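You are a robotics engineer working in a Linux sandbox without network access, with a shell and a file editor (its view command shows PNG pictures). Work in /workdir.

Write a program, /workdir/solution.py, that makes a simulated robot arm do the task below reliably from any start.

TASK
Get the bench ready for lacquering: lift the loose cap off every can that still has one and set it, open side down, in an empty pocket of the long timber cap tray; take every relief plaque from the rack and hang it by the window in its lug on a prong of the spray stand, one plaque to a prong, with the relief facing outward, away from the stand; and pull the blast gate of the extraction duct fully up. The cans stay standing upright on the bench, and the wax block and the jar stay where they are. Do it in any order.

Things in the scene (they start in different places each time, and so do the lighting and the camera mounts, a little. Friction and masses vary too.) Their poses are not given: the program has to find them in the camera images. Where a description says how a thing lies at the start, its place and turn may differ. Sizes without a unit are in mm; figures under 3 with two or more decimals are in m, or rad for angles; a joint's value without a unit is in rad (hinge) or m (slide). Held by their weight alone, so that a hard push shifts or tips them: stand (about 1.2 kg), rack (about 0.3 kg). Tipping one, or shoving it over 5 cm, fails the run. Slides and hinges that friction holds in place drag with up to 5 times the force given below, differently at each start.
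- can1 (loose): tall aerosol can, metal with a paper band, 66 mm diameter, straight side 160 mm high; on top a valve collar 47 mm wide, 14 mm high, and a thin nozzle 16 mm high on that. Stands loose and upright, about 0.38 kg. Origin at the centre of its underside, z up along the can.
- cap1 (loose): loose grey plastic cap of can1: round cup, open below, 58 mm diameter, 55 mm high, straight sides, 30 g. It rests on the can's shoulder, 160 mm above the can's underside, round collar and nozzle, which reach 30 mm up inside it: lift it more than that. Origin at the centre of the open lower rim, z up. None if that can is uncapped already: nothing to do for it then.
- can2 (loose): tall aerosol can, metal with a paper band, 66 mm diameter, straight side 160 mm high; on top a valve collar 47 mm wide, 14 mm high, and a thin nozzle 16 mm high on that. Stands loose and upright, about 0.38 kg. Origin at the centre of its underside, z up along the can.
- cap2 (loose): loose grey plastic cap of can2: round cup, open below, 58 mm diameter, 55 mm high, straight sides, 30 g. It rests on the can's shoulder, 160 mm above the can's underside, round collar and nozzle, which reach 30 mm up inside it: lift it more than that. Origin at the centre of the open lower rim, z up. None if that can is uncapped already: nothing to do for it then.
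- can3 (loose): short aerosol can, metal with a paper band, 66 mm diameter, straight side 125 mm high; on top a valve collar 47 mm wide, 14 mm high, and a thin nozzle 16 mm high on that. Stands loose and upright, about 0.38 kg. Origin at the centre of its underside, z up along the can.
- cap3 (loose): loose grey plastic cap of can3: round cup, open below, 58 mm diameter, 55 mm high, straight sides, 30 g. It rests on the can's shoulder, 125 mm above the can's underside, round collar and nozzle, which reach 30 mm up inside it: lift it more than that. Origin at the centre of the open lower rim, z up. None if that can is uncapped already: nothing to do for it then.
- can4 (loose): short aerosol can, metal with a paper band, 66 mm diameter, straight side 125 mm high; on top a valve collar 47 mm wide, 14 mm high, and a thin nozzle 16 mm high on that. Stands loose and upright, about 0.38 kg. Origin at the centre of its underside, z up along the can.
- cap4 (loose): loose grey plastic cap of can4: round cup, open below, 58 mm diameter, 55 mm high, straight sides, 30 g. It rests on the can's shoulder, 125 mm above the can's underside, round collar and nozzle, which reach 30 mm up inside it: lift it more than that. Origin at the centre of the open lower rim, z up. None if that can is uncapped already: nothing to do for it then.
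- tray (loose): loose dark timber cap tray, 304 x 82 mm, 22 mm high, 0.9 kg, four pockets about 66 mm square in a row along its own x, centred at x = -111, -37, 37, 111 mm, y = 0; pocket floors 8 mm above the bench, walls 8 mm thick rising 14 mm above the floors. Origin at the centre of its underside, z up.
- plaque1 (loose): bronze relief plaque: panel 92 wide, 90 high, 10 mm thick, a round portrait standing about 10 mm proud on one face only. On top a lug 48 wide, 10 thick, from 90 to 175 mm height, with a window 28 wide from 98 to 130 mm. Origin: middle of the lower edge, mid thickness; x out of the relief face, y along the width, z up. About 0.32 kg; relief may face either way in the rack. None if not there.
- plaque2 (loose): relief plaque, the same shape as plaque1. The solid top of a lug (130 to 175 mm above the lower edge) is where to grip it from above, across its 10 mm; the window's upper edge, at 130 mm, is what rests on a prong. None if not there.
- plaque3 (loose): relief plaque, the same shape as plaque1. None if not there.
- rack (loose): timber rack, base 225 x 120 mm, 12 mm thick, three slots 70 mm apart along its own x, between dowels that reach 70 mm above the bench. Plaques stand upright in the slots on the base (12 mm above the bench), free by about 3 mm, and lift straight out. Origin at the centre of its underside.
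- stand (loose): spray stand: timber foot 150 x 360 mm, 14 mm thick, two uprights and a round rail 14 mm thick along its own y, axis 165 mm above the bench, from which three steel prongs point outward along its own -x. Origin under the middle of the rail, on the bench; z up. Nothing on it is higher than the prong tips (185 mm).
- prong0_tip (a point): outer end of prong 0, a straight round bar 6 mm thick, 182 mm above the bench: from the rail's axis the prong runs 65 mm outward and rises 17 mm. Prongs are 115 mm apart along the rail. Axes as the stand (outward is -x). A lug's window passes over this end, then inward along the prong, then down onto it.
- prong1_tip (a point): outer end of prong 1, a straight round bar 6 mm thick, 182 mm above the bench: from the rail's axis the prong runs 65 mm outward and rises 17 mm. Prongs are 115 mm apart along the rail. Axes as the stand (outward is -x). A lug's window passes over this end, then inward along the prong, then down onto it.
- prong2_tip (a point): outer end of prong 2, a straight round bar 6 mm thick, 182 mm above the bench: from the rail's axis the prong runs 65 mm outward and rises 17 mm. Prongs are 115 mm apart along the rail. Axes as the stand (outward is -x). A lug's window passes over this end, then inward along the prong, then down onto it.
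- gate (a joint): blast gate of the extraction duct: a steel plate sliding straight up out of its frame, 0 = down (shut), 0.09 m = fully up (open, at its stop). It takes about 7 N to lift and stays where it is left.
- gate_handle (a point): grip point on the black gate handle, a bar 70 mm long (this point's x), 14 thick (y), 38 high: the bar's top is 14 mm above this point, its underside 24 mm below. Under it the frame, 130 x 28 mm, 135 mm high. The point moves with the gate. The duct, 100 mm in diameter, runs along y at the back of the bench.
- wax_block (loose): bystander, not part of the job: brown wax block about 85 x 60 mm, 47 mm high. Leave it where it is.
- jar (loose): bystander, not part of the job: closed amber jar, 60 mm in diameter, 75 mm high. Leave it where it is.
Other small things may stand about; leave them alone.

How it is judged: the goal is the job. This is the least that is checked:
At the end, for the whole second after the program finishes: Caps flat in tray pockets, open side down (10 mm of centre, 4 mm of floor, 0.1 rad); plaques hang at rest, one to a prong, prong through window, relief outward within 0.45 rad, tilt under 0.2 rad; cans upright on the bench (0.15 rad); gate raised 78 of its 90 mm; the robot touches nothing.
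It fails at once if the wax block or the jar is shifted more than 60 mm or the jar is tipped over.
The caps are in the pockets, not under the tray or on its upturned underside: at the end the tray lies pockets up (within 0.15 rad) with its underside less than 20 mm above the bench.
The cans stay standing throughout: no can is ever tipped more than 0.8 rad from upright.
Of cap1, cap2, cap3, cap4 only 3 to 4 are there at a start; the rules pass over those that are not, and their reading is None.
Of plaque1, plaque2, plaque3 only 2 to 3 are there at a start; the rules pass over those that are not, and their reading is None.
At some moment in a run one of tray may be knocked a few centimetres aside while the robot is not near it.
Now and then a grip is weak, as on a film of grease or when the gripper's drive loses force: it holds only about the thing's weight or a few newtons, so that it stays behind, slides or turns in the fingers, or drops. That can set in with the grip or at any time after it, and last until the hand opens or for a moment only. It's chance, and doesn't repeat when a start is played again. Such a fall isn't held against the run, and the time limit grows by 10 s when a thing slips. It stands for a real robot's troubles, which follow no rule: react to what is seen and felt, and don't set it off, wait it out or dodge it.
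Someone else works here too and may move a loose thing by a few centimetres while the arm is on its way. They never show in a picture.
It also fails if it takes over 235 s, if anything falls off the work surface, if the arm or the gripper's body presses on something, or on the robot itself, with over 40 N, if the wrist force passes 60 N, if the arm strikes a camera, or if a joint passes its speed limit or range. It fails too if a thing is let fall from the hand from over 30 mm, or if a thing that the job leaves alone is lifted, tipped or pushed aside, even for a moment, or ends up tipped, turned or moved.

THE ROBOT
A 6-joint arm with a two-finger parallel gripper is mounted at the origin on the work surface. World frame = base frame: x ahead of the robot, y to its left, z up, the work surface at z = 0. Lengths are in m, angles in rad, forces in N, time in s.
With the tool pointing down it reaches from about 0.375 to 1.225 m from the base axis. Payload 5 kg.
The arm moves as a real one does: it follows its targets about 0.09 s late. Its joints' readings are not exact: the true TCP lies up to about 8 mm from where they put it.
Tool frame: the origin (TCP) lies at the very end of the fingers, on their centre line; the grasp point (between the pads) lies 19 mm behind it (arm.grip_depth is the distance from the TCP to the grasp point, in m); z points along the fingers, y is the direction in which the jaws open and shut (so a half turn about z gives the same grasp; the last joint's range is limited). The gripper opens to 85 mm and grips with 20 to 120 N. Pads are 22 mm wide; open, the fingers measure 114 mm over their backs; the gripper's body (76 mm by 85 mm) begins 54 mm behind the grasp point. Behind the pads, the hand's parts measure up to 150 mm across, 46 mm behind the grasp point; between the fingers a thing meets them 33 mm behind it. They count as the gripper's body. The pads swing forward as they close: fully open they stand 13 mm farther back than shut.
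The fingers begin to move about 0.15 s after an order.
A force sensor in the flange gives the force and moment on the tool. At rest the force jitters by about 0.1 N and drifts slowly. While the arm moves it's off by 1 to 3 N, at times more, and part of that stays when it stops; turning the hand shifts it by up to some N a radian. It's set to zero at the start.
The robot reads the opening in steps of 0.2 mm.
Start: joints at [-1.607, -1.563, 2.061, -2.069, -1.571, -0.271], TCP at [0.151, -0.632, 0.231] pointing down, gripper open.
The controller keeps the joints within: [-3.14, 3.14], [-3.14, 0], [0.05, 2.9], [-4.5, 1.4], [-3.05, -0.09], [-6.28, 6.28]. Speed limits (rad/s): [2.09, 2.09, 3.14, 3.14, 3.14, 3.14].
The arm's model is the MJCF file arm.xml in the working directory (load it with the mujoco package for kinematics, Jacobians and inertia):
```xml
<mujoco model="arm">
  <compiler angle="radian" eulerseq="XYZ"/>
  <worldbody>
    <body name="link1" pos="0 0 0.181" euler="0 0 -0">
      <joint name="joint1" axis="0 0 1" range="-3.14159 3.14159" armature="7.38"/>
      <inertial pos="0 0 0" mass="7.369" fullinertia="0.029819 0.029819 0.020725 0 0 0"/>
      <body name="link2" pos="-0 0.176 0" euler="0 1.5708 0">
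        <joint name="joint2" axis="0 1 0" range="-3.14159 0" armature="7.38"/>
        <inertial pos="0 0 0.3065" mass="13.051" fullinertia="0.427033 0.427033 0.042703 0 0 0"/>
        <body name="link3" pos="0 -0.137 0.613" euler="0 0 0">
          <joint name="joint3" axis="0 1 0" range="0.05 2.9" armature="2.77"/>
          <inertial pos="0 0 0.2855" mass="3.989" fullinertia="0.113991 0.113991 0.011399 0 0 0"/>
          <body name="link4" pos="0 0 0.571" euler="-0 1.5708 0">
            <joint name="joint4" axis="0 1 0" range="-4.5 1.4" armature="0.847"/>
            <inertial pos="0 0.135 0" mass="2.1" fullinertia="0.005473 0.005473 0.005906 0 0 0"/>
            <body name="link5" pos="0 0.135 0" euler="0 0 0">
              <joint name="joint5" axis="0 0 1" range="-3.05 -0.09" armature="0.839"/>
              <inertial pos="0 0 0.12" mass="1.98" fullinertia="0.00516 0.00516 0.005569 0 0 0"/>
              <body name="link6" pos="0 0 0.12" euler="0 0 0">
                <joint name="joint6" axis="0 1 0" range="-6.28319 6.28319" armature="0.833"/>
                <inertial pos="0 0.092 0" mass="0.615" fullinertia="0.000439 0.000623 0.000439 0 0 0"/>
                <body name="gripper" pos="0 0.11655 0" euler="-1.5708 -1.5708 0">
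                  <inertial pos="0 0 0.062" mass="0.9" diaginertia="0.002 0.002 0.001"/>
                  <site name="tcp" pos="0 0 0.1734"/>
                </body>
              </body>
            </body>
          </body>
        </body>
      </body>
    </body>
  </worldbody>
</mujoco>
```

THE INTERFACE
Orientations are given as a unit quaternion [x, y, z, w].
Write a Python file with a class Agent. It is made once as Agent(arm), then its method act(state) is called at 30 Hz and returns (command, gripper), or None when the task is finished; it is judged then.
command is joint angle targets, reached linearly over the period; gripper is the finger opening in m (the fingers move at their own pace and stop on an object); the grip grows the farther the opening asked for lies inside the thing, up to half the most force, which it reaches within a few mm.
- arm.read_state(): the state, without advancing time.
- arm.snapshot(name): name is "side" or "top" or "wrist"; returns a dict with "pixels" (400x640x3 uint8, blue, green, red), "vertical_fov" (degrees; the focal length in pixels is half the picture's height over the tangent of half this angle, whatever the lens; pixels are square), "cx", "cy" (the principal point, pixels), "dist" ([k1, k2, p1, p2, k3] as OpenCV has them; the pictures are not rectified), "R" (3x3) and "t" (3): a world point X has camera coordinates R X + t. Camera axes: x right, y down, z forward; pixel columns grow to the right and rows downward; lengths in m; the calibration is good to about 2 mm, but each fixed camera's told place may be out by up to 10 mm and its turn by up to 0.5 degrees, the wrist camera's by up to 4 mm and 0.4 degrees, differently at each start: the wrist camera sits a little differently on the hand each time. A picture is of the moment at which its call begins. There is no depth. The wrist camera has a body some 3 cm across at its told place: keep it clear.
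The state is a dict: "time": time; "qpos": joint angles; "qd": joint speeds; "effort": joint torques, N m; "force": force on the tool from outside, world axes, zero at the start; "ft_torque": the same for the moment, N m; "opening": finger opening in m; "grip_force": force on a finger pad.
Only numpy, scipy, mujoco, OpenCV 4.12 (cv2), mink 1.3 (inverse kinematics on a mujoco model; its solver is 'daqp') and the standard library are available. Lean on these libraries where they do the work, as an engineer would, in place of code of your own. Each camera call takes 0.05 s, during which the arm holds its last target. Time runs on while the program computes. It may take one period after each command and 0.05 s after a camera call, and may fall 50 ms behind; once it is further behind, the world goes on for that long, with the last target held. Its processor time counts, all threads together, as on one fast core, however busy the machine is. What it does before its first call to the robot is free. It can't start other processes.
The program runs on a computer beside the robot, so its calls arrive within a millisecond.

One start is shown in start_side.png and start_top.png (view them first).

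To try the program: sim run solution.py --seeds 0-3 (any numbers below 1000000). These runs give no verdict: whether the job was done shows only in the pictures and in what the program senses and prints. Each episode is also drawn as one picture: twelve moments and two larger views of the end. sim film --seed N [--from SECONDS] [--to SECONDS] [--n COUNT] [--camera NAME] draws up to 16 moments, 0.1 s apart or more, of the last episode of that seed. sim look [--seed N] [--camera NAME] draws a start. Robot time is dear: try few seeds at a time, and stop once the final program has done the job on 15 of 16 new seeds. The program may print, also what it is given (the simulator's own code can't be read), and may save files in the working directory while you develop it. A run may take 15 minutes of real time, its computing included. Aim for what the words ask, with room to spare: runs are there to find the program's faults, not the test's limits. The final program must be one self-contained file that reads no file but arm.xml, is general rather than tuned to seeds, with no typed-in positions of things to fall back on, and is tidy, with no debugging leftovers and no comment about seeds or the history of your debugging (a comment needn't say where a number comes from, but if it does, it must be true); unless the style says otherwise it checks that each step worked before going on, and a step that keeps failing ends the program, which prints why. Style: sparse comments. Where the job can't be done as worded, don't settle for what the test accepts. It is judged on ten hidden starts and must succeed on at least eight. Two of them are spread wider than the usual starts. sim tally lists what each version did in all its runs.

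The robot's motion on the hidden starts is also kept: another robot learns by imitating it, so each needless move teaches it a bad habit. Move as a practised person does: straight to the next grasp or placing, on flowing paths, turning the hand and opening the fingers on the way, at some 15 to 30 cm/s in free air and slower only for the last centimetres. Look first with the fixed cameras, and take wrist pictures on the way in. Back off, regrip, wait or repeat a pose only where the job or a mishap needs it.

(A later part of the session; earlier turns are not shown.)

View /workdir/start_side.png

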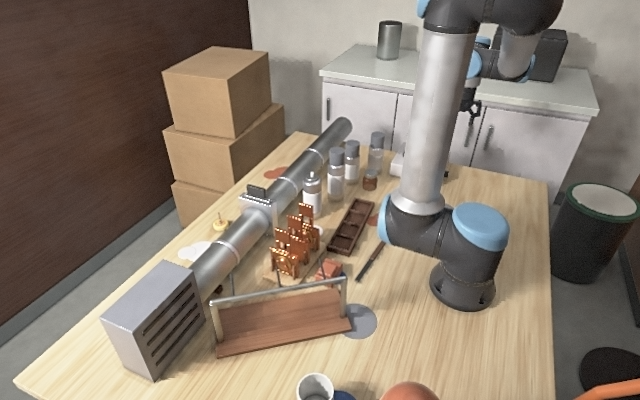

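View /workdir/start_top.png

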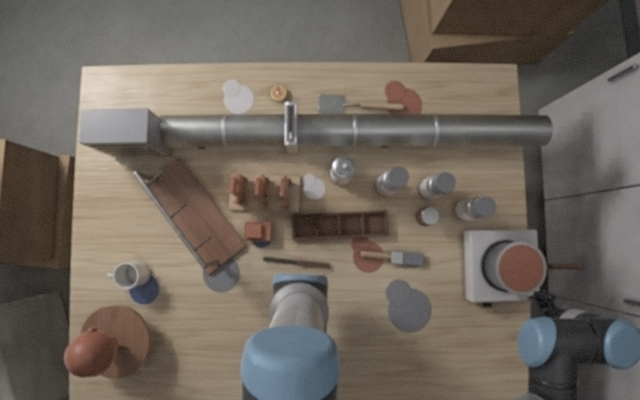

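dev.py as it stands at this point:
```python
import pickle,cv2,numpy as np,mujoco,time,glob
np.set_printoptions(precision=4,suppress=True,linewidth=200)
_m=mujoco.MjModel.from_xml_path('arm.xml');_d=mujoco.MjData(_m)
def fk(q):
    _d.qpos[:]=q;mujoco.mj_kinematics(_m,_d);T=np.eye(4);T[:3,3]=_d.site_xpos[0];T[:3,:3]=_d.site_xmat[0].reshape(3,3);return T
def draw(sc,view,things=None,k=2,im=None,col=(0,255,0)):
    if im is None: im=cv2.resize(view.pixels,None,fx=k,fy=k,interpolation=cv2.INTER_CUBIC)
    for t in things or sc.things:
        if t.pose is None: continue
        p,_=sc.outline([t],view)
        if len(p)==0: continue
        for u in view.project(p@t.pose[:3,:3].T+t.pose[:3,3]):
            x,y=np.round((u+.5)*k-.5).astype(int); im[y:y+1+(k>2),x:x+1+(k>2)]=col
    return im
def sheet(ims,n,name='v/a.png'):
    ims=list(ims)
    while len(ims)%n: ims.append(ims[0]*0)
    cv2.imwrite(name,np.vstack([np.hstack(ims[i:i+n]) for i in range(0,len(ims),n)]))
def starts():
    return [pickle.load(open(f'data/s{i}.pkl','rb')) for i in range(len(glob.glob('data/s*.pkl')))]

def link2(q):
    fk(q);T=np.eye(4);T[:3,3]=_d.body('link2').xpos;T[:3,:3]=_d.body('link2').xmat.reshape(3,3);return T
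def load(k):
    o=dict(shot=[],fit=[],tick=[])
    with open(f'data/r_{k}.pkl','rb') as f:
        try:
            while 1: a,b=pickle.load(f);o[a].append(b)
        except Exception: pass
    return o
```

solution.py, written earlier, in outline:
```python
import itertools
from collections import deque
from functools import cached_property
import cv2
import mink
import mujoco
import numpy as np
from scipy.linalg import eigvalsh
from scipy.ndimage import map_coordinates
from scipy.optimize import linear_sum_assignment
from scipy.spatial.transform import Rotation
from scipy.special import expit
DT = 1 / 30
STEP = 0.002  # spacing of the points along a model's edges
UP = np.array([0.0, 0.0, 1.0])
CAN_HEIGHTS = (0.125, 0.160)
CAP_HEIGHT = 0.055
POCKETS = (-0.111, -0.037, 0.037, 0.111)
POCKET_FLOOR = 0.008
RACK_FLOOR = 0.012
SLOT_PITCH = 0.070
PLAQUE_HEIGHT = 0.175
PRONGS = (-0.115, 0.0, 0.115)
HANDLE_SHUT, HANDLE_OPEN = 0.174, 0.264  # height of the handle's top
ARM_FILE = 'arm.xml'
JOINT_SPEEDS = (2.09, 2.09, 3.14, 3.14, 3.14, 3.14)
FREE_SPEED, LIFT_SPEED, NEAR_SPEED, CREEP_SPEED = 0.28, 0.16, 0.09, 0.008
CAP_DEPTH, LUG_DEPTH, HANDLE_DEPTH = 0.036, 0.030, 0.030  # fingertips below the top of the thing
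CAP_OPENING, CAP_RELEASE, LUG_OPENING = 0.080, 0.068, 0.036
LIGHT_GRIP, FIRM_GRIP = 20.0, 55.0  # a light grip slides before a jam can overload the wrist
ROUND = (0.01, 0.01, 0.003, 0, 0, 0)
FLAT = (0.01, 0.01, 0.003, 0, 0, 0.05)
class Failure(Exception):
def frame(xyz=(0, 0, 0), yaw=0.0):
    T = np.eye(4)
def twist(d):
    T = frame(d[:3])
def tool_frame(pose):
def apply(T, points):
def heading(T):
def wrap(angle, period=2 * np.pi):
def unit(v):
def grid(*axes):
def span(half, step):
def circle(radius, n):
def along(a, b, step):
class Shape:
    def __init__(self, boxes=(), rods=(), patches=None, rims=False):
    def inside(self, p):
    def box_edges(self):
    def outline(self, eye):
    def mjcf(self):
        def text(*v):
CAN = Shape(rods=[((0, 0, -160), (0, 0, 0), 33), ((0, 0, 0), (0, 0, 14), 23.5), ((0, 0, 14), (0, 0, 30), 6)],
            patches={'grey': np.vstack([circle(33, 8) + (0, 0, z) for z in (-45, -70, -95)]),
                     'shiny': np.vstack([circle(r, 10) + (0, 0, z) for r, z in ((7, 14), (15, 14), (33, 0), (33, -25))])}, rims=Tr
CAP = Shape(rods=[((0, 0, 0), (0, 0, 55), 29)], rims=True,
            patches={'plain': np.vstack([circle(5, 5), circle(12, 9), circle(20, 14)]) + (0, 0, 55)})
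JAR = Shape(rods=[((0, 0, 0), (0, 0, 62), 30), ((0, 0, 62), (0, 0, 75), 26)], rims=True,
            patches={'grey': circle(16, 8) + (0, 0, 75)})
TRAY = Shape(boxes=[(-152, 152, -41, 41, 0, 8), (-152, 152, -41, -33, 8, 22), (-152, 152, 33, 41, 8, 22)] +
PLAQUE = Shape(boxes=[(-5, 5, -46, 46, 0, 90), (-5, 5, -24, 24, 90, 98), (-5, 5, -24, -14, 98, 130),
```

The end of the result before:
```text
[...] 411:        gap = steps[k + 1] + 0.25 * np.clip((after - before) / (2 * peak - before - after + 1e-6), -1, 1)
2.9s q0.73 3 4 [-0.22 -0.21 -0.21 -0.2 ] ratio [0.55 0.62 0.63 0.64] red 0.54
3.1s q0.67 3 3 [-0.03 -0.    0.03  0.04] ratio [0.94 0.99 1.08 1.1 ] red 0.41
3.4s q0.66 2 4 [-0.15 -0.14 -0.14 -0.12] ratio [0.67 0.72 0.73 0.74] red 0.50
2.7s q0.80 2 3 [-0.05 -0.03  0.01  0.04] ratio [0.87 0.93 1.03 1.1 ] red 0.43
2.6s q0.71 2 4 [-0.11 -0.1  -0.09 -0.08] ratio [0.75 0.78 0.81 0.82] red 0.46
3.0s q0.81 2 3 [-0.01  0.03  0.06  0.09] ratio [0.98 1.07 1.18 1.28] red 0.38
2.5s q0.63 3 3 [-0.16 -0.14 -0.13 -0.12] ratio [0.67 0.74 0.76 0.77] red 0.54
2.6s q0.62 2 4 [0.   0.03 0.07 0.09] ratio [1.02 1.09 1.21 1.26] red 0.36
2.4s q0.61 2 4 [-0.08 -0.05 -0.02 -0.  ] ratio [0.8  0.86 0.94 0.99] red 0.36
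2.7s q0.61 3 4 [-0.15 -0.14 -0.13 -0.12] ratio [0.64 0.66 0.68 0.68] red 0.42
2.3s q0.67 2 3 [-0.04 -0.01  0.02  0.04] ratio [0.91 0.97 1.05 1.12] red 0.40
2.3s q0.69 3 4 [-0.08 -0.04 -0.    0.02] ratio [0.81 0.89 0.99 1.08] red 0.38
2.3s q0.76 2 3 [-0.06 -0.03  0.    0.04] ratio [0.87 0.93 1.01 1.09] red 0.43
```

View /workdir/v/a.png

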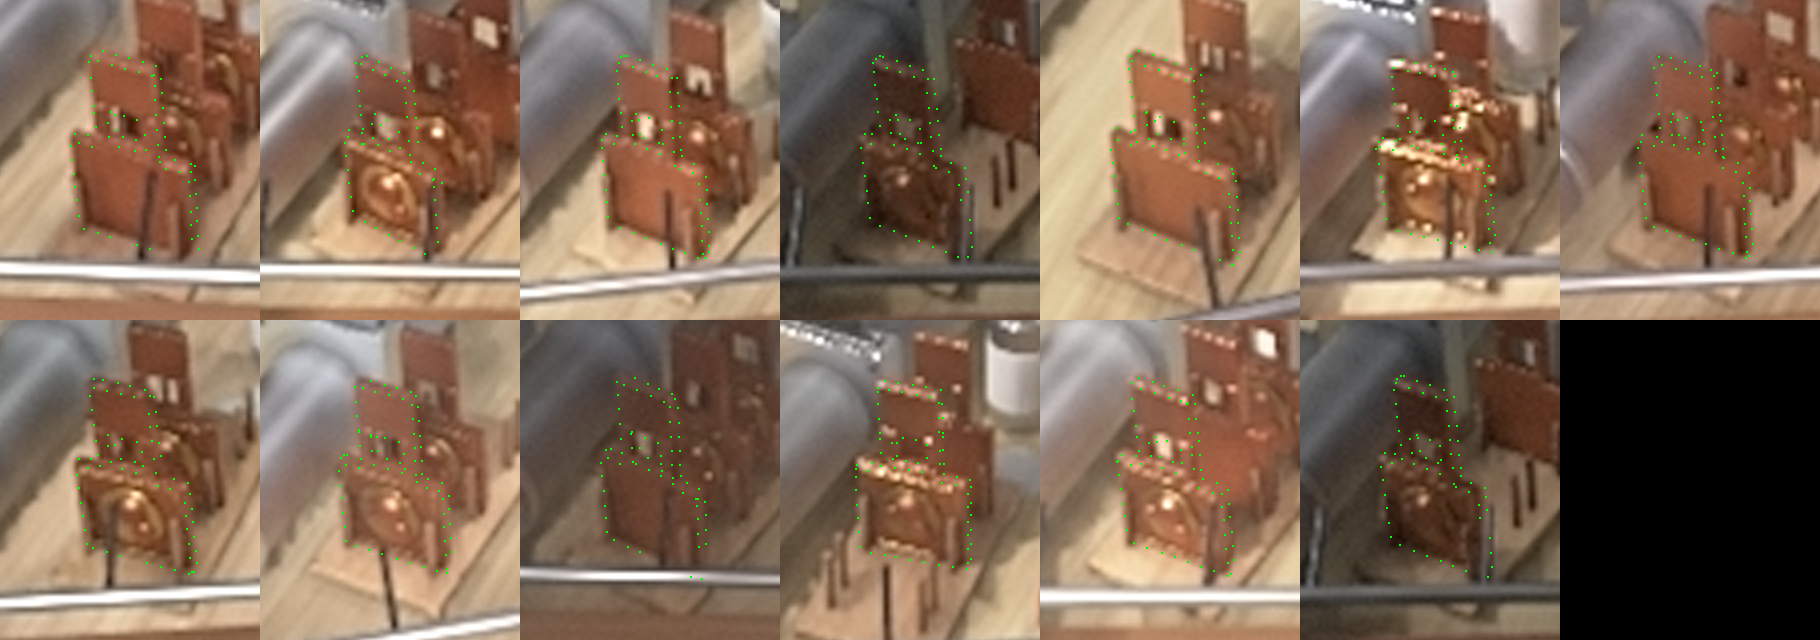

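```bash
cd /workdir; cat > t15.py <<'E'
from dev import *
from solution import *
def gilt(sc,v,p):
    eye=apply(np.linalg.inv(p.pose),v.eye);s=np.sign(eye[0]);slant=abs(unit(eye-.045*UP)[0])
    ring=apply(p.pose,np.vstack([circle(r,24) for r in (.021,.025,.029)])[:,[2,0,1]]+(.007*s,0,.046))
    lug=apply(p.pose,grid([.005*s],span(.016,.004),np.arange(.138,.168,.004)))
    ring=ring[sc.visible(v,ring)];lug=lug[sc.visible(v,lug)]
    if len(ring)<20 or len(lug)<10: return None
    t=v.tones[1]-v.tones[0]
    a,b=(v.sample(t,v.project(x)[None])[0] for x in (ring,lug))
    return int(s),round(slant,2),len(ring),(np.percentile(a,[50,65])-np.median(b)).round(2)
for d in starts():
    sc=Scene();sc.upper_arm.pose=link2(d['st']['qpos']);top,side=View(d['top']),View(d['side']);Survey(sc,top,side).everything()
    pl=[p for p in sc.plaques if p.pose is not None]
    p=min(pl,key=lambda p:np.linalg.norm(p.position-sc.rail.position));side=View(d['side'])
    sc.search(pl,[side],grid(span(.03,.003),span(.03,.002),[0],[0]),1.)
    sc.search([p],[side],grid(span(.009,.003),span(.01,.002),[0],span(.1,.05)),1.)
    q=sc.refine([p],side,FLAT,(2,2));print('side',gilt(sc,side,p))
sc=Scene()
for k,t0,t1 in (('a0',0,99),('b69bf',0,99),('be91e',0,99),('b858a',0,29)):
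    o=load(k);print(k);last={}
    for j,sh in enumerate(o['shot']):
        F=[f for f in o['fit'] if f['shot']==j]
        if not F or sh['name']!='wrist' or sh['st']['time']>t1 or not any(f['nm']=='PLAQUE' for f in F): continue
        f=F[-1];v=View(sh['shot'],f['bench']);v.extrinsic=f['ext']
        for th,p in zip(sc.things,f['poses']): th.pose=p
        for g in F[::-1]: sc.things[g['i']].pose=g['p0']
        sc.place_hand(f['tool'],sh['st']['opening'])
        for i,p in enumerate(sc.plaques):
            if p.pose is None: continue
            held=any(g['held'] and g['i']==8+i for g in F)
            if not held and (p.position[2]>.03 or sc.visible(v,apply(p.pose,grid((-.005,.005),span(.024,.012),[.175]))).mean()<.5): continue
            p0=p.pose;r=[]
            for slack in ((.001,.001,.001,.005,.005,0),(.002,.005,.005,.02,.015,0)) if held else (FLAT,(.01,.01,.003,.01,.01,.05)):
                p.pose=p0;t=time.process_time();q=sc.refine([p],v,slack);t=time.process_time()-t
                if q<.55 and not held:
                    p1=p.pose;p.pose=p0;sc.search([p],[v],grid(span(.032,.004),span(.04,.004),[0],span(.16,.08)),2.5);sc.search([p],[v],grid(span(.004,.001),span(.004,.001),span(.003,.003),span(.02,.02)),1.)
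                    q2=sc.refine([p],v,slack,(3,2,2))
                    if q2<q: p.pose=p1
                    q=(round(q,2),round(q2,2))
                g=apply(p.pose,(0,0,.145))
                if held: g=apply(np.linalg.inv(f['tool']),g)
                r.append('%s %.2f q%s'%((g*1000).round(1),heading(p.pose),np.round(q,2)))
            print(j,i,'HELD' if held else '    ',*r,len(sc.outline([p],v)[0]),'%.0fms'%(t*1000),'' if held else gilt(sc,v,p))
E
python t15.py | sed 's/np.float64//g; s/array//g'
```

```text
side (1, (0.6), 64, ([-0.02, -0.01]))
side (1, (0.52), 72, ([0.2 , 0.22]))
side (1, (0.61), 61, ([0.03, 0.04]))
side (1, (0.58), 72, ([0.11, 0.13]))
side (1, (0.53), 65, ([-0.03, -0.02]))
side (1, (0.64), 63, ([0.19, 0.21]))
side (1, (0.61), 69, ([0.05, 0.05]))
side (1, (0.62), 67, ([0.18, 0.2 ]))
side (1, (0.63), 72, ([0.13, 0.14]))
side (1, (0.55), 62, ([0.01, 0.01]))
side (1, (0.7), 72, ([0.1 , 0.12]))
side (1, (0.58), 72, ([0.11, 0.13]))
a0
26 0      [523.7 244.3 158.3] 1.64 q0.58 [523.8 244.8 157.6] 1.64 q0.67 256 9ms (-1, (0.36), 72, ([0.33, 0.37]))
26 1      [532.6 102.6 154.1] 1.62 q[0.32 0.61] [532.8 102.5 154.3] 1.61 q[0.32 0.69] 197 7ms (1, (0.03), 72, ([0.21, 0.22]))
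26 2      [527.7 174.2 157. ] 1.63 q[0.38 0.61] [527.7 174.2 157.2] 1.63 q[0.4  0.71] 195 10ms (-1, (0.17), 72, ([0.02, 0.03]))
27 0      [524.4 242.6 157.6] 1.62 q0.62 [524.4 242.5 157.5] 1.61 q0.73 195 10ms (1, (0.02), 72, ([0.06, 0.06]))
27 1      [531.9  99.8 157. ] 1.60 q0.69 [531.8 100.  157.1] 1.61 q0.77 289 11ms (1, (0.42), 67, ([0.28, 0.34]))
27 2      [527.6 172.1 157.7] 1.62 q0.78 [527.6 172.1 157.7] 1.62 q0.78 243 7ms (1, (0.23), 72, ([0.18, 0.22]))
28 0 HELD [-0.1 -0.6  0.1] -1.53 q0.77 [-0.2 -0.6  0.3] -1.53 q0.77 152 6ms 
29 0 HELD [-0.3 -0.6  0.4] -1.51 q0.7 [-0.4 -0.6  0.6] -1.51 q0.71 152 7ms 
29 1      [531.9  99.9 157.5] 1.60 q0.66 [531.8 100.1 157.5] 1.61 q0.73 285 8ms (1, (0.44), 55, ([0.31, 0.35]))
29 2      [527.9 171.6 157. ] 1.62 q0.66 [527.8 171.7 157.3] 1.62 q0.71 253 8ms (1, (0.26), 72, ([0.22, 0.26]))
30 0 HELD [-0.6 -0.6  1. ] -1.24 q0.69 [-0.7 -0.6  1.1] -1.24 q0.72 151 6ms 
30 2      [528.7 172.1 158.1] 1.62 q0.67 [528.8 172.  157.9] 1.62 q0.68 273 8ms (1, (0.27), 72, ([0.19, 0.24]))
33 1      [532.2 100.5 155.9] 1.61 q0.69 [532.2 100.5 155.7] 1.61 q0.71 251 7ms (1, (0.28), 72, ([0.2 , 0.27]))
33 2      [528.2 172.6 157.2] 1.62 q0.75 [528.1 172.6 157.3] 1.62 q0.78 202 7ms (1, (0.07), 72, ([0.11, 0.15]))
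34 2 HELD [ 0.3 -0.5  0.1] 1.62 q0.7 [ 0.3 -0.5  0.6] 1.62 q0.68 154 11ms 
35 1      [529.4 104.5 159.6] 1.63 q[0.44 0.72] [529.1 104.3 159.1] 1.63 q[0.43 0.73] 283 24ms (1, (0.34), 72, ([0.24, 0.28]))
35 2 HELD [-0.  -0.6  0.6] -2.02 q0.67 [-0.4 -0.7  1.4] -2.02 q0.72 154 6ms 
36 1      [526.6 100.6 156.4] 1.60 q[0.49 0.76] [526.5 100.7 156.5] 1.60 q[0.5  0.79] 202 11ms (1, (0.55), 48, ([0.34, 0.36]))
36 2 HELD [-1.1 -0.9  2.5] -1.23 q0.58 [-1.1 -0.9  2.3] -1.23 q0.58 154 6ms 
38 1      [529.  103.8 159.4] 1.63 q[0.42 0.73] [528.8 103.7 159.1] 1.63 q[0.41 0.74] 236 8ms (1, (0.31), 72, ([0.22, 0.26]))
39 1      [527.9 103.8 159.3] 1.62 q0.66 [527.9 103.7 159.3] 1.62 q0.66 106 6ms None
40 1 HELD [-0.1 -0.3  0.1] 1.62 q0.54 [ 0.  -0.4  0.1] 1.62 q0.57 153 6ms 
41 1 HELD [-1.  -0.6  2.4] -0.39 q0.74 [-1.  -0.6  2.9] -0.39 q0.75 157 7ms 
42 1 HELD [-0.8 -0.5  2.6] -1.15 q0.75 [-0.7 -0.5  2.4] -1.15 q0.73 156 6ms 
b69bf
30 0      [562.  154.9 157.6] 1.44 q0.6 [562.1 154.7 157.8] 1.45 q0.62 195 7ms (-1, (0.24), 72, ([0.02, 0.03]))
30 1      [545.4  12.3 157.4] 1.47 q[0.36 0.56] [545.3  12.4 157.7] 1.46 q[0.37 0.63] 217 7ms (1, (0.17), 72, ([0.04, 0.06]))
30 2      [553.4  83.8 157.4] 1.46 q[0.23 0.54] [553.6  85.2 157.4] 1.41 q[0.25 0.55] 192 8ms (-1, (0.02), 72, ([0.06, 0.07]))
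31 0      [561.9 152.4 160.6] 1.46 q0.69 [561.9 152.4 160.6] 1.45 q0.68 200 8ms (-1, (0.04), 72, ([0.04, 0.04]))
31 1      [546.1  11.7 160.4] 1.45 q0.72 [546.3  12.  160.8] 1.45 q0.73 288 8ms (1, (0.37), 72, ([0.03, 0.05]))
31 2      [554.2  81.9 159.5] 1.46 q[0.4  0.68] [554.5  82.  160.1] 1.46 q[0.39 0.73] 223 7ms (1, (0.17), 72, ([0.12, 0.15]))
32 0 HELD [-0.   0.2  0.1] 1.46 q0.56 [-0.3  0.  -1. ] 1.46 q0.58 155 6ms 
33 0 HELD [0.1 0.2 0.2] 1.46 q0.5 [-0.1 -0.1 -1.6] 1.46 q0.68 152 6ms 
33 1      [546.3  11.8 161.3] 1.46 q0.65 [546.1  11.8 161.4] 1.46 q0.74 336 10ms (1, (0.41), 72, ([0.02, 0.04]))
33 2      [554.5  81.5 160.1] 1.46 q[0.42 0.66] [554.4  81.7 160.4] 1.46 q[0.46 0.67] 238 7ms (1, (0.2), 72, ([0.15, 0.18]))
34 0 HELD [-0.7 -0.2  0.5] -0.66 q0.7 [-0.9 -0.2  0.3] -0.66 q0.69 158 6ms 
34 2      [556.8  81.7 157.4] 1.45 q[0.34 0.66] [556.9  81.7 157.4] 1.45 q[0.37 0.67] 244 7ms (1, (0.13), 72, ([0.08, 0.14]))
35 0 HELD [-0.3 -0.1 -0.4] -1.17 q0.67 [-0.8 -0.3  0.3] -1.17 q0.72 158 6ms 
35 2      [560.5  78.8 154.9] 1.47 q[0.36 0.64] [560.6  78.6 154.4] 1.47 q[0.34 0.65] 278 7ms (1, (0.28), 72, ([0.22, 0.26]))
37 1      [548.9  11.6 159.5] 1.45 q0.75 [548.9  11.5 159.4] 1.45 q0.77 256 8ms (1, (0.28), 72, ([0.03, 0.05]))
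37 2      [556.7  81.8 159.6] 1.45 q[0.37 0.76] [556.7  81.8 159.8] 1.45 q[0.37 0.78] 208 9ms (1, (0.07), 72, ([0.08, 0.1 ]))
38 1      [548.6  11.7 159.5] 1.45 q0.74 [548.5  11.8 159.5] 1.45 q0.75 255 7ms (1, (0.25), 72, ([0.02, 0.06]))
38 2      [557.5  81.9 157.7] 1.45 q0.72 [557.5  81.9 157.6] 1.45 q0.74 202 10ms (1, (0.04), 72, ([0.14, 0.16]))
39 2 HELD [-0.2 -0.4 -0. ] 1.45 q0.57 [-0.1 -0.3 -0.5] 1.45 q0.66 152 6ms 
40 1      [548.8  11.7 160.5] 1.45 q0.69 [548.8  11.6 160.3] 1.45 q0.69 266 7ms (1, (0.28), 72, ([0.03, 0.03]))
40 2 HELD [-0.3 -0.3 -0.1] 1.45 q0.66 [-0.6 -0.4  0.2] 1.45 q0.68 151 6ms 
41 1      [549.1  12.6 159.6] 1.46 q0.71 [549.1  12.5 159.4] 1.45 q0.76 238 7ms (1, (0.22), 72, ([0.03, 0.03]))
41 2 HELD [-0.1 -0.1 -0. ] 1.94 q0.58 [-0.4 -0.2  0.5] 1.94 q0.73 154 6ms 
42 2 HELD [-0.2 -0.2 -0. ] -1.23 q0.61 [ 0.  -0.2 -0.2] -1.23 q0.66 157 6ms 
44 1      [548.7   9.7 159.7] 1.47 q0.75 [548.7   9.8 159.9] 1.47 q0.73 268 7ms (1, (0.4), 72, ([-0.03, -0.03]))
45 1      [549.6  10.4 159.7] 1.47 q[0.55 0.51] [550.   10.3 160. ] 1.47 q0.58 192 7ms (-1, (0.02), 72, ([0.12, 0.13]))
46 1      [549.4  11.1 159.5] 1.48 q[0.54 0.27] [549.2  11.2 159.3] 1.47 q0.58 200 7ms (-1, (0.05), 72, ([0.15, 0.16]))
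47 1 HELD [-0.9 -0.1 -0.1] -1.67 q0.55 [-1.6  0.1  1.6] -1.67 q0.58 153 6ms 
48 1 HELD [-1.3  0.7  0.1] -1.67 q0.6 [-1.5 -0.   0.5] -1.67 q0.6 152 6ms 
49 1 HELD [-1.4 -0.1  0.1] -1.23 q0.57 [-3.  -0.3 -0.6] -1.23 q0.57 149 7ms 
50 1 HELD [-1.9 -0.1  0. ] -1.15 q0.48 [-3.1 -0.2 -0.1] -1.15 q0.58 153 6ms 
be91e
28 0      [545.1  66.  159.7] 1.49 q[0.3  0.72] [545.2  66.1 159.9] 1.49 q[0.29 0.78] 244 8ms (-1, (0.28), 72, ([0.03, 0.03]))
28 1      [551.2 135.8 160.8] 1.50 q[0.38 0.78] [551.3 136.7 159.7] 1.49 q[0.38 0.9 ] 237 9ms None
29 0      [544.2  64.9 159.6] 1.48 q0.74 [544.1  64.9 159.6] 1.48 q0.74 217 13ms (1, (0.17), 72, ([0.18, 0.22]))
29 1      [550.  135.  160.2] 1.50 q0.57 [550.  135.  160.2] 1.50 q0.57 196 7ms (-1, (0.05), 72, ([0.1 , 0.11]))
30 0      [544.2  64.8 160.6] 1.49 q0.57 [543.9  64.8 160.4] 1.48 q0.62 250 6ms (1, (0.22), 72, ([0.14, 0.2 ]))
30 1 HELD [-0.1 -0.6  0. ] 1.45 q0.43 [-0.  -0.5 -1.1] 1.45 q0.58 153 5ms 
31 0      [544.4  64.8 160.2] 1.48 q0.6 [544.1  64.7 159.8] 1.48 q0.64 238 6ms (1, (0.2), 72, ([0.19, 0.22]))
31 1 HELD [ 0.5 -0.5 -0.2] 1.45 q0.37 [ 0.4 -0.4 -1.6] 1.45 q0.68 152 5ms 
32 0      [547.2  64.5 159.4] 1.47 q0.67 [547.2  64.5 159.4] 1.48 q0.68 259 6ms (1, (0.18), 72, ([0.13, 0.16]))
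32 1 HELD [ 0.2 -0.5  0. ] -0.62 q0.74 [ 0.1 -0.6  0.6] -0.62 q0.74 156 5ms 
33 1 HELD [ 0.2 -0.4 -0. ] -1.01 q0.77 [ 0.2 -0.5  0.2] -1.01 q0.77 156 5ms 
35 0      [546.9  63.6 159.2] 1.48 q0.72 [547.1  63.6 159. ] 1.48 q0.75 203 6ms (1, (0.07), 72, ([0.12, 0.14]))
36 0 HELD [ 0.2 -0.2  0.2] 1.48 q0.73 [-0.4 -0.4  1.6] 1.48 q0.77 149 5ms 
37 0 HELD [-0.2 -0.4  0.6] 1.48 q0.74 [-0.5 -0.5  1.5] 1.48 q0.8 149 5ms 
38 0 HELD [ 0.3 -0.3  0.7] 2.59 q0.8 [-0.3 -0.4  1.7] 2.59 q0.79 151 8ms 
39 0 HELD [-0.1 -0.4  0.6] -1.08 q0.68 [-0.3 -0.5  1.2] -1.08 q0.68 150 5ms 
b858a
25 0      [546.1   2.7 159.9] 1.45 q[0.24 0.74] [545.9   2.5 159.7] 1.45 q[0.24 0.76] 285 8ms (1, (0.36), 72, ([0.02, 0.02]))
25 1      [562.4 143.7 157.2] 1.45 q[0.33 0.62] [562.4 143.7 157.3] 1.45 q[0.33 0.65] 190 8ms (-1, (0.05), 72, ([0.04, 0.04]))
26 0      [546.    2.8 160. ] 1.45 q[0.21 0.7 ] [546.    2.7 160.1] 1.45 q[0.21 0.78] 296 9ms (1, (0.37), 72, ([0.02, 0.02]))
26 1      [561.4 144.1 154. ] 1.45 q0.56 [561.4 144.3 153.7] 1.44 q0.59 202 8ms (-1, (0.05), 72, ([0.04, 0.04]))
27 1 HELD [-0.5 -0.7 -0.1] 1.43 q0.39 [-0.8 -0.7 -1.5] 1.43 q0.65 155 10ms
```

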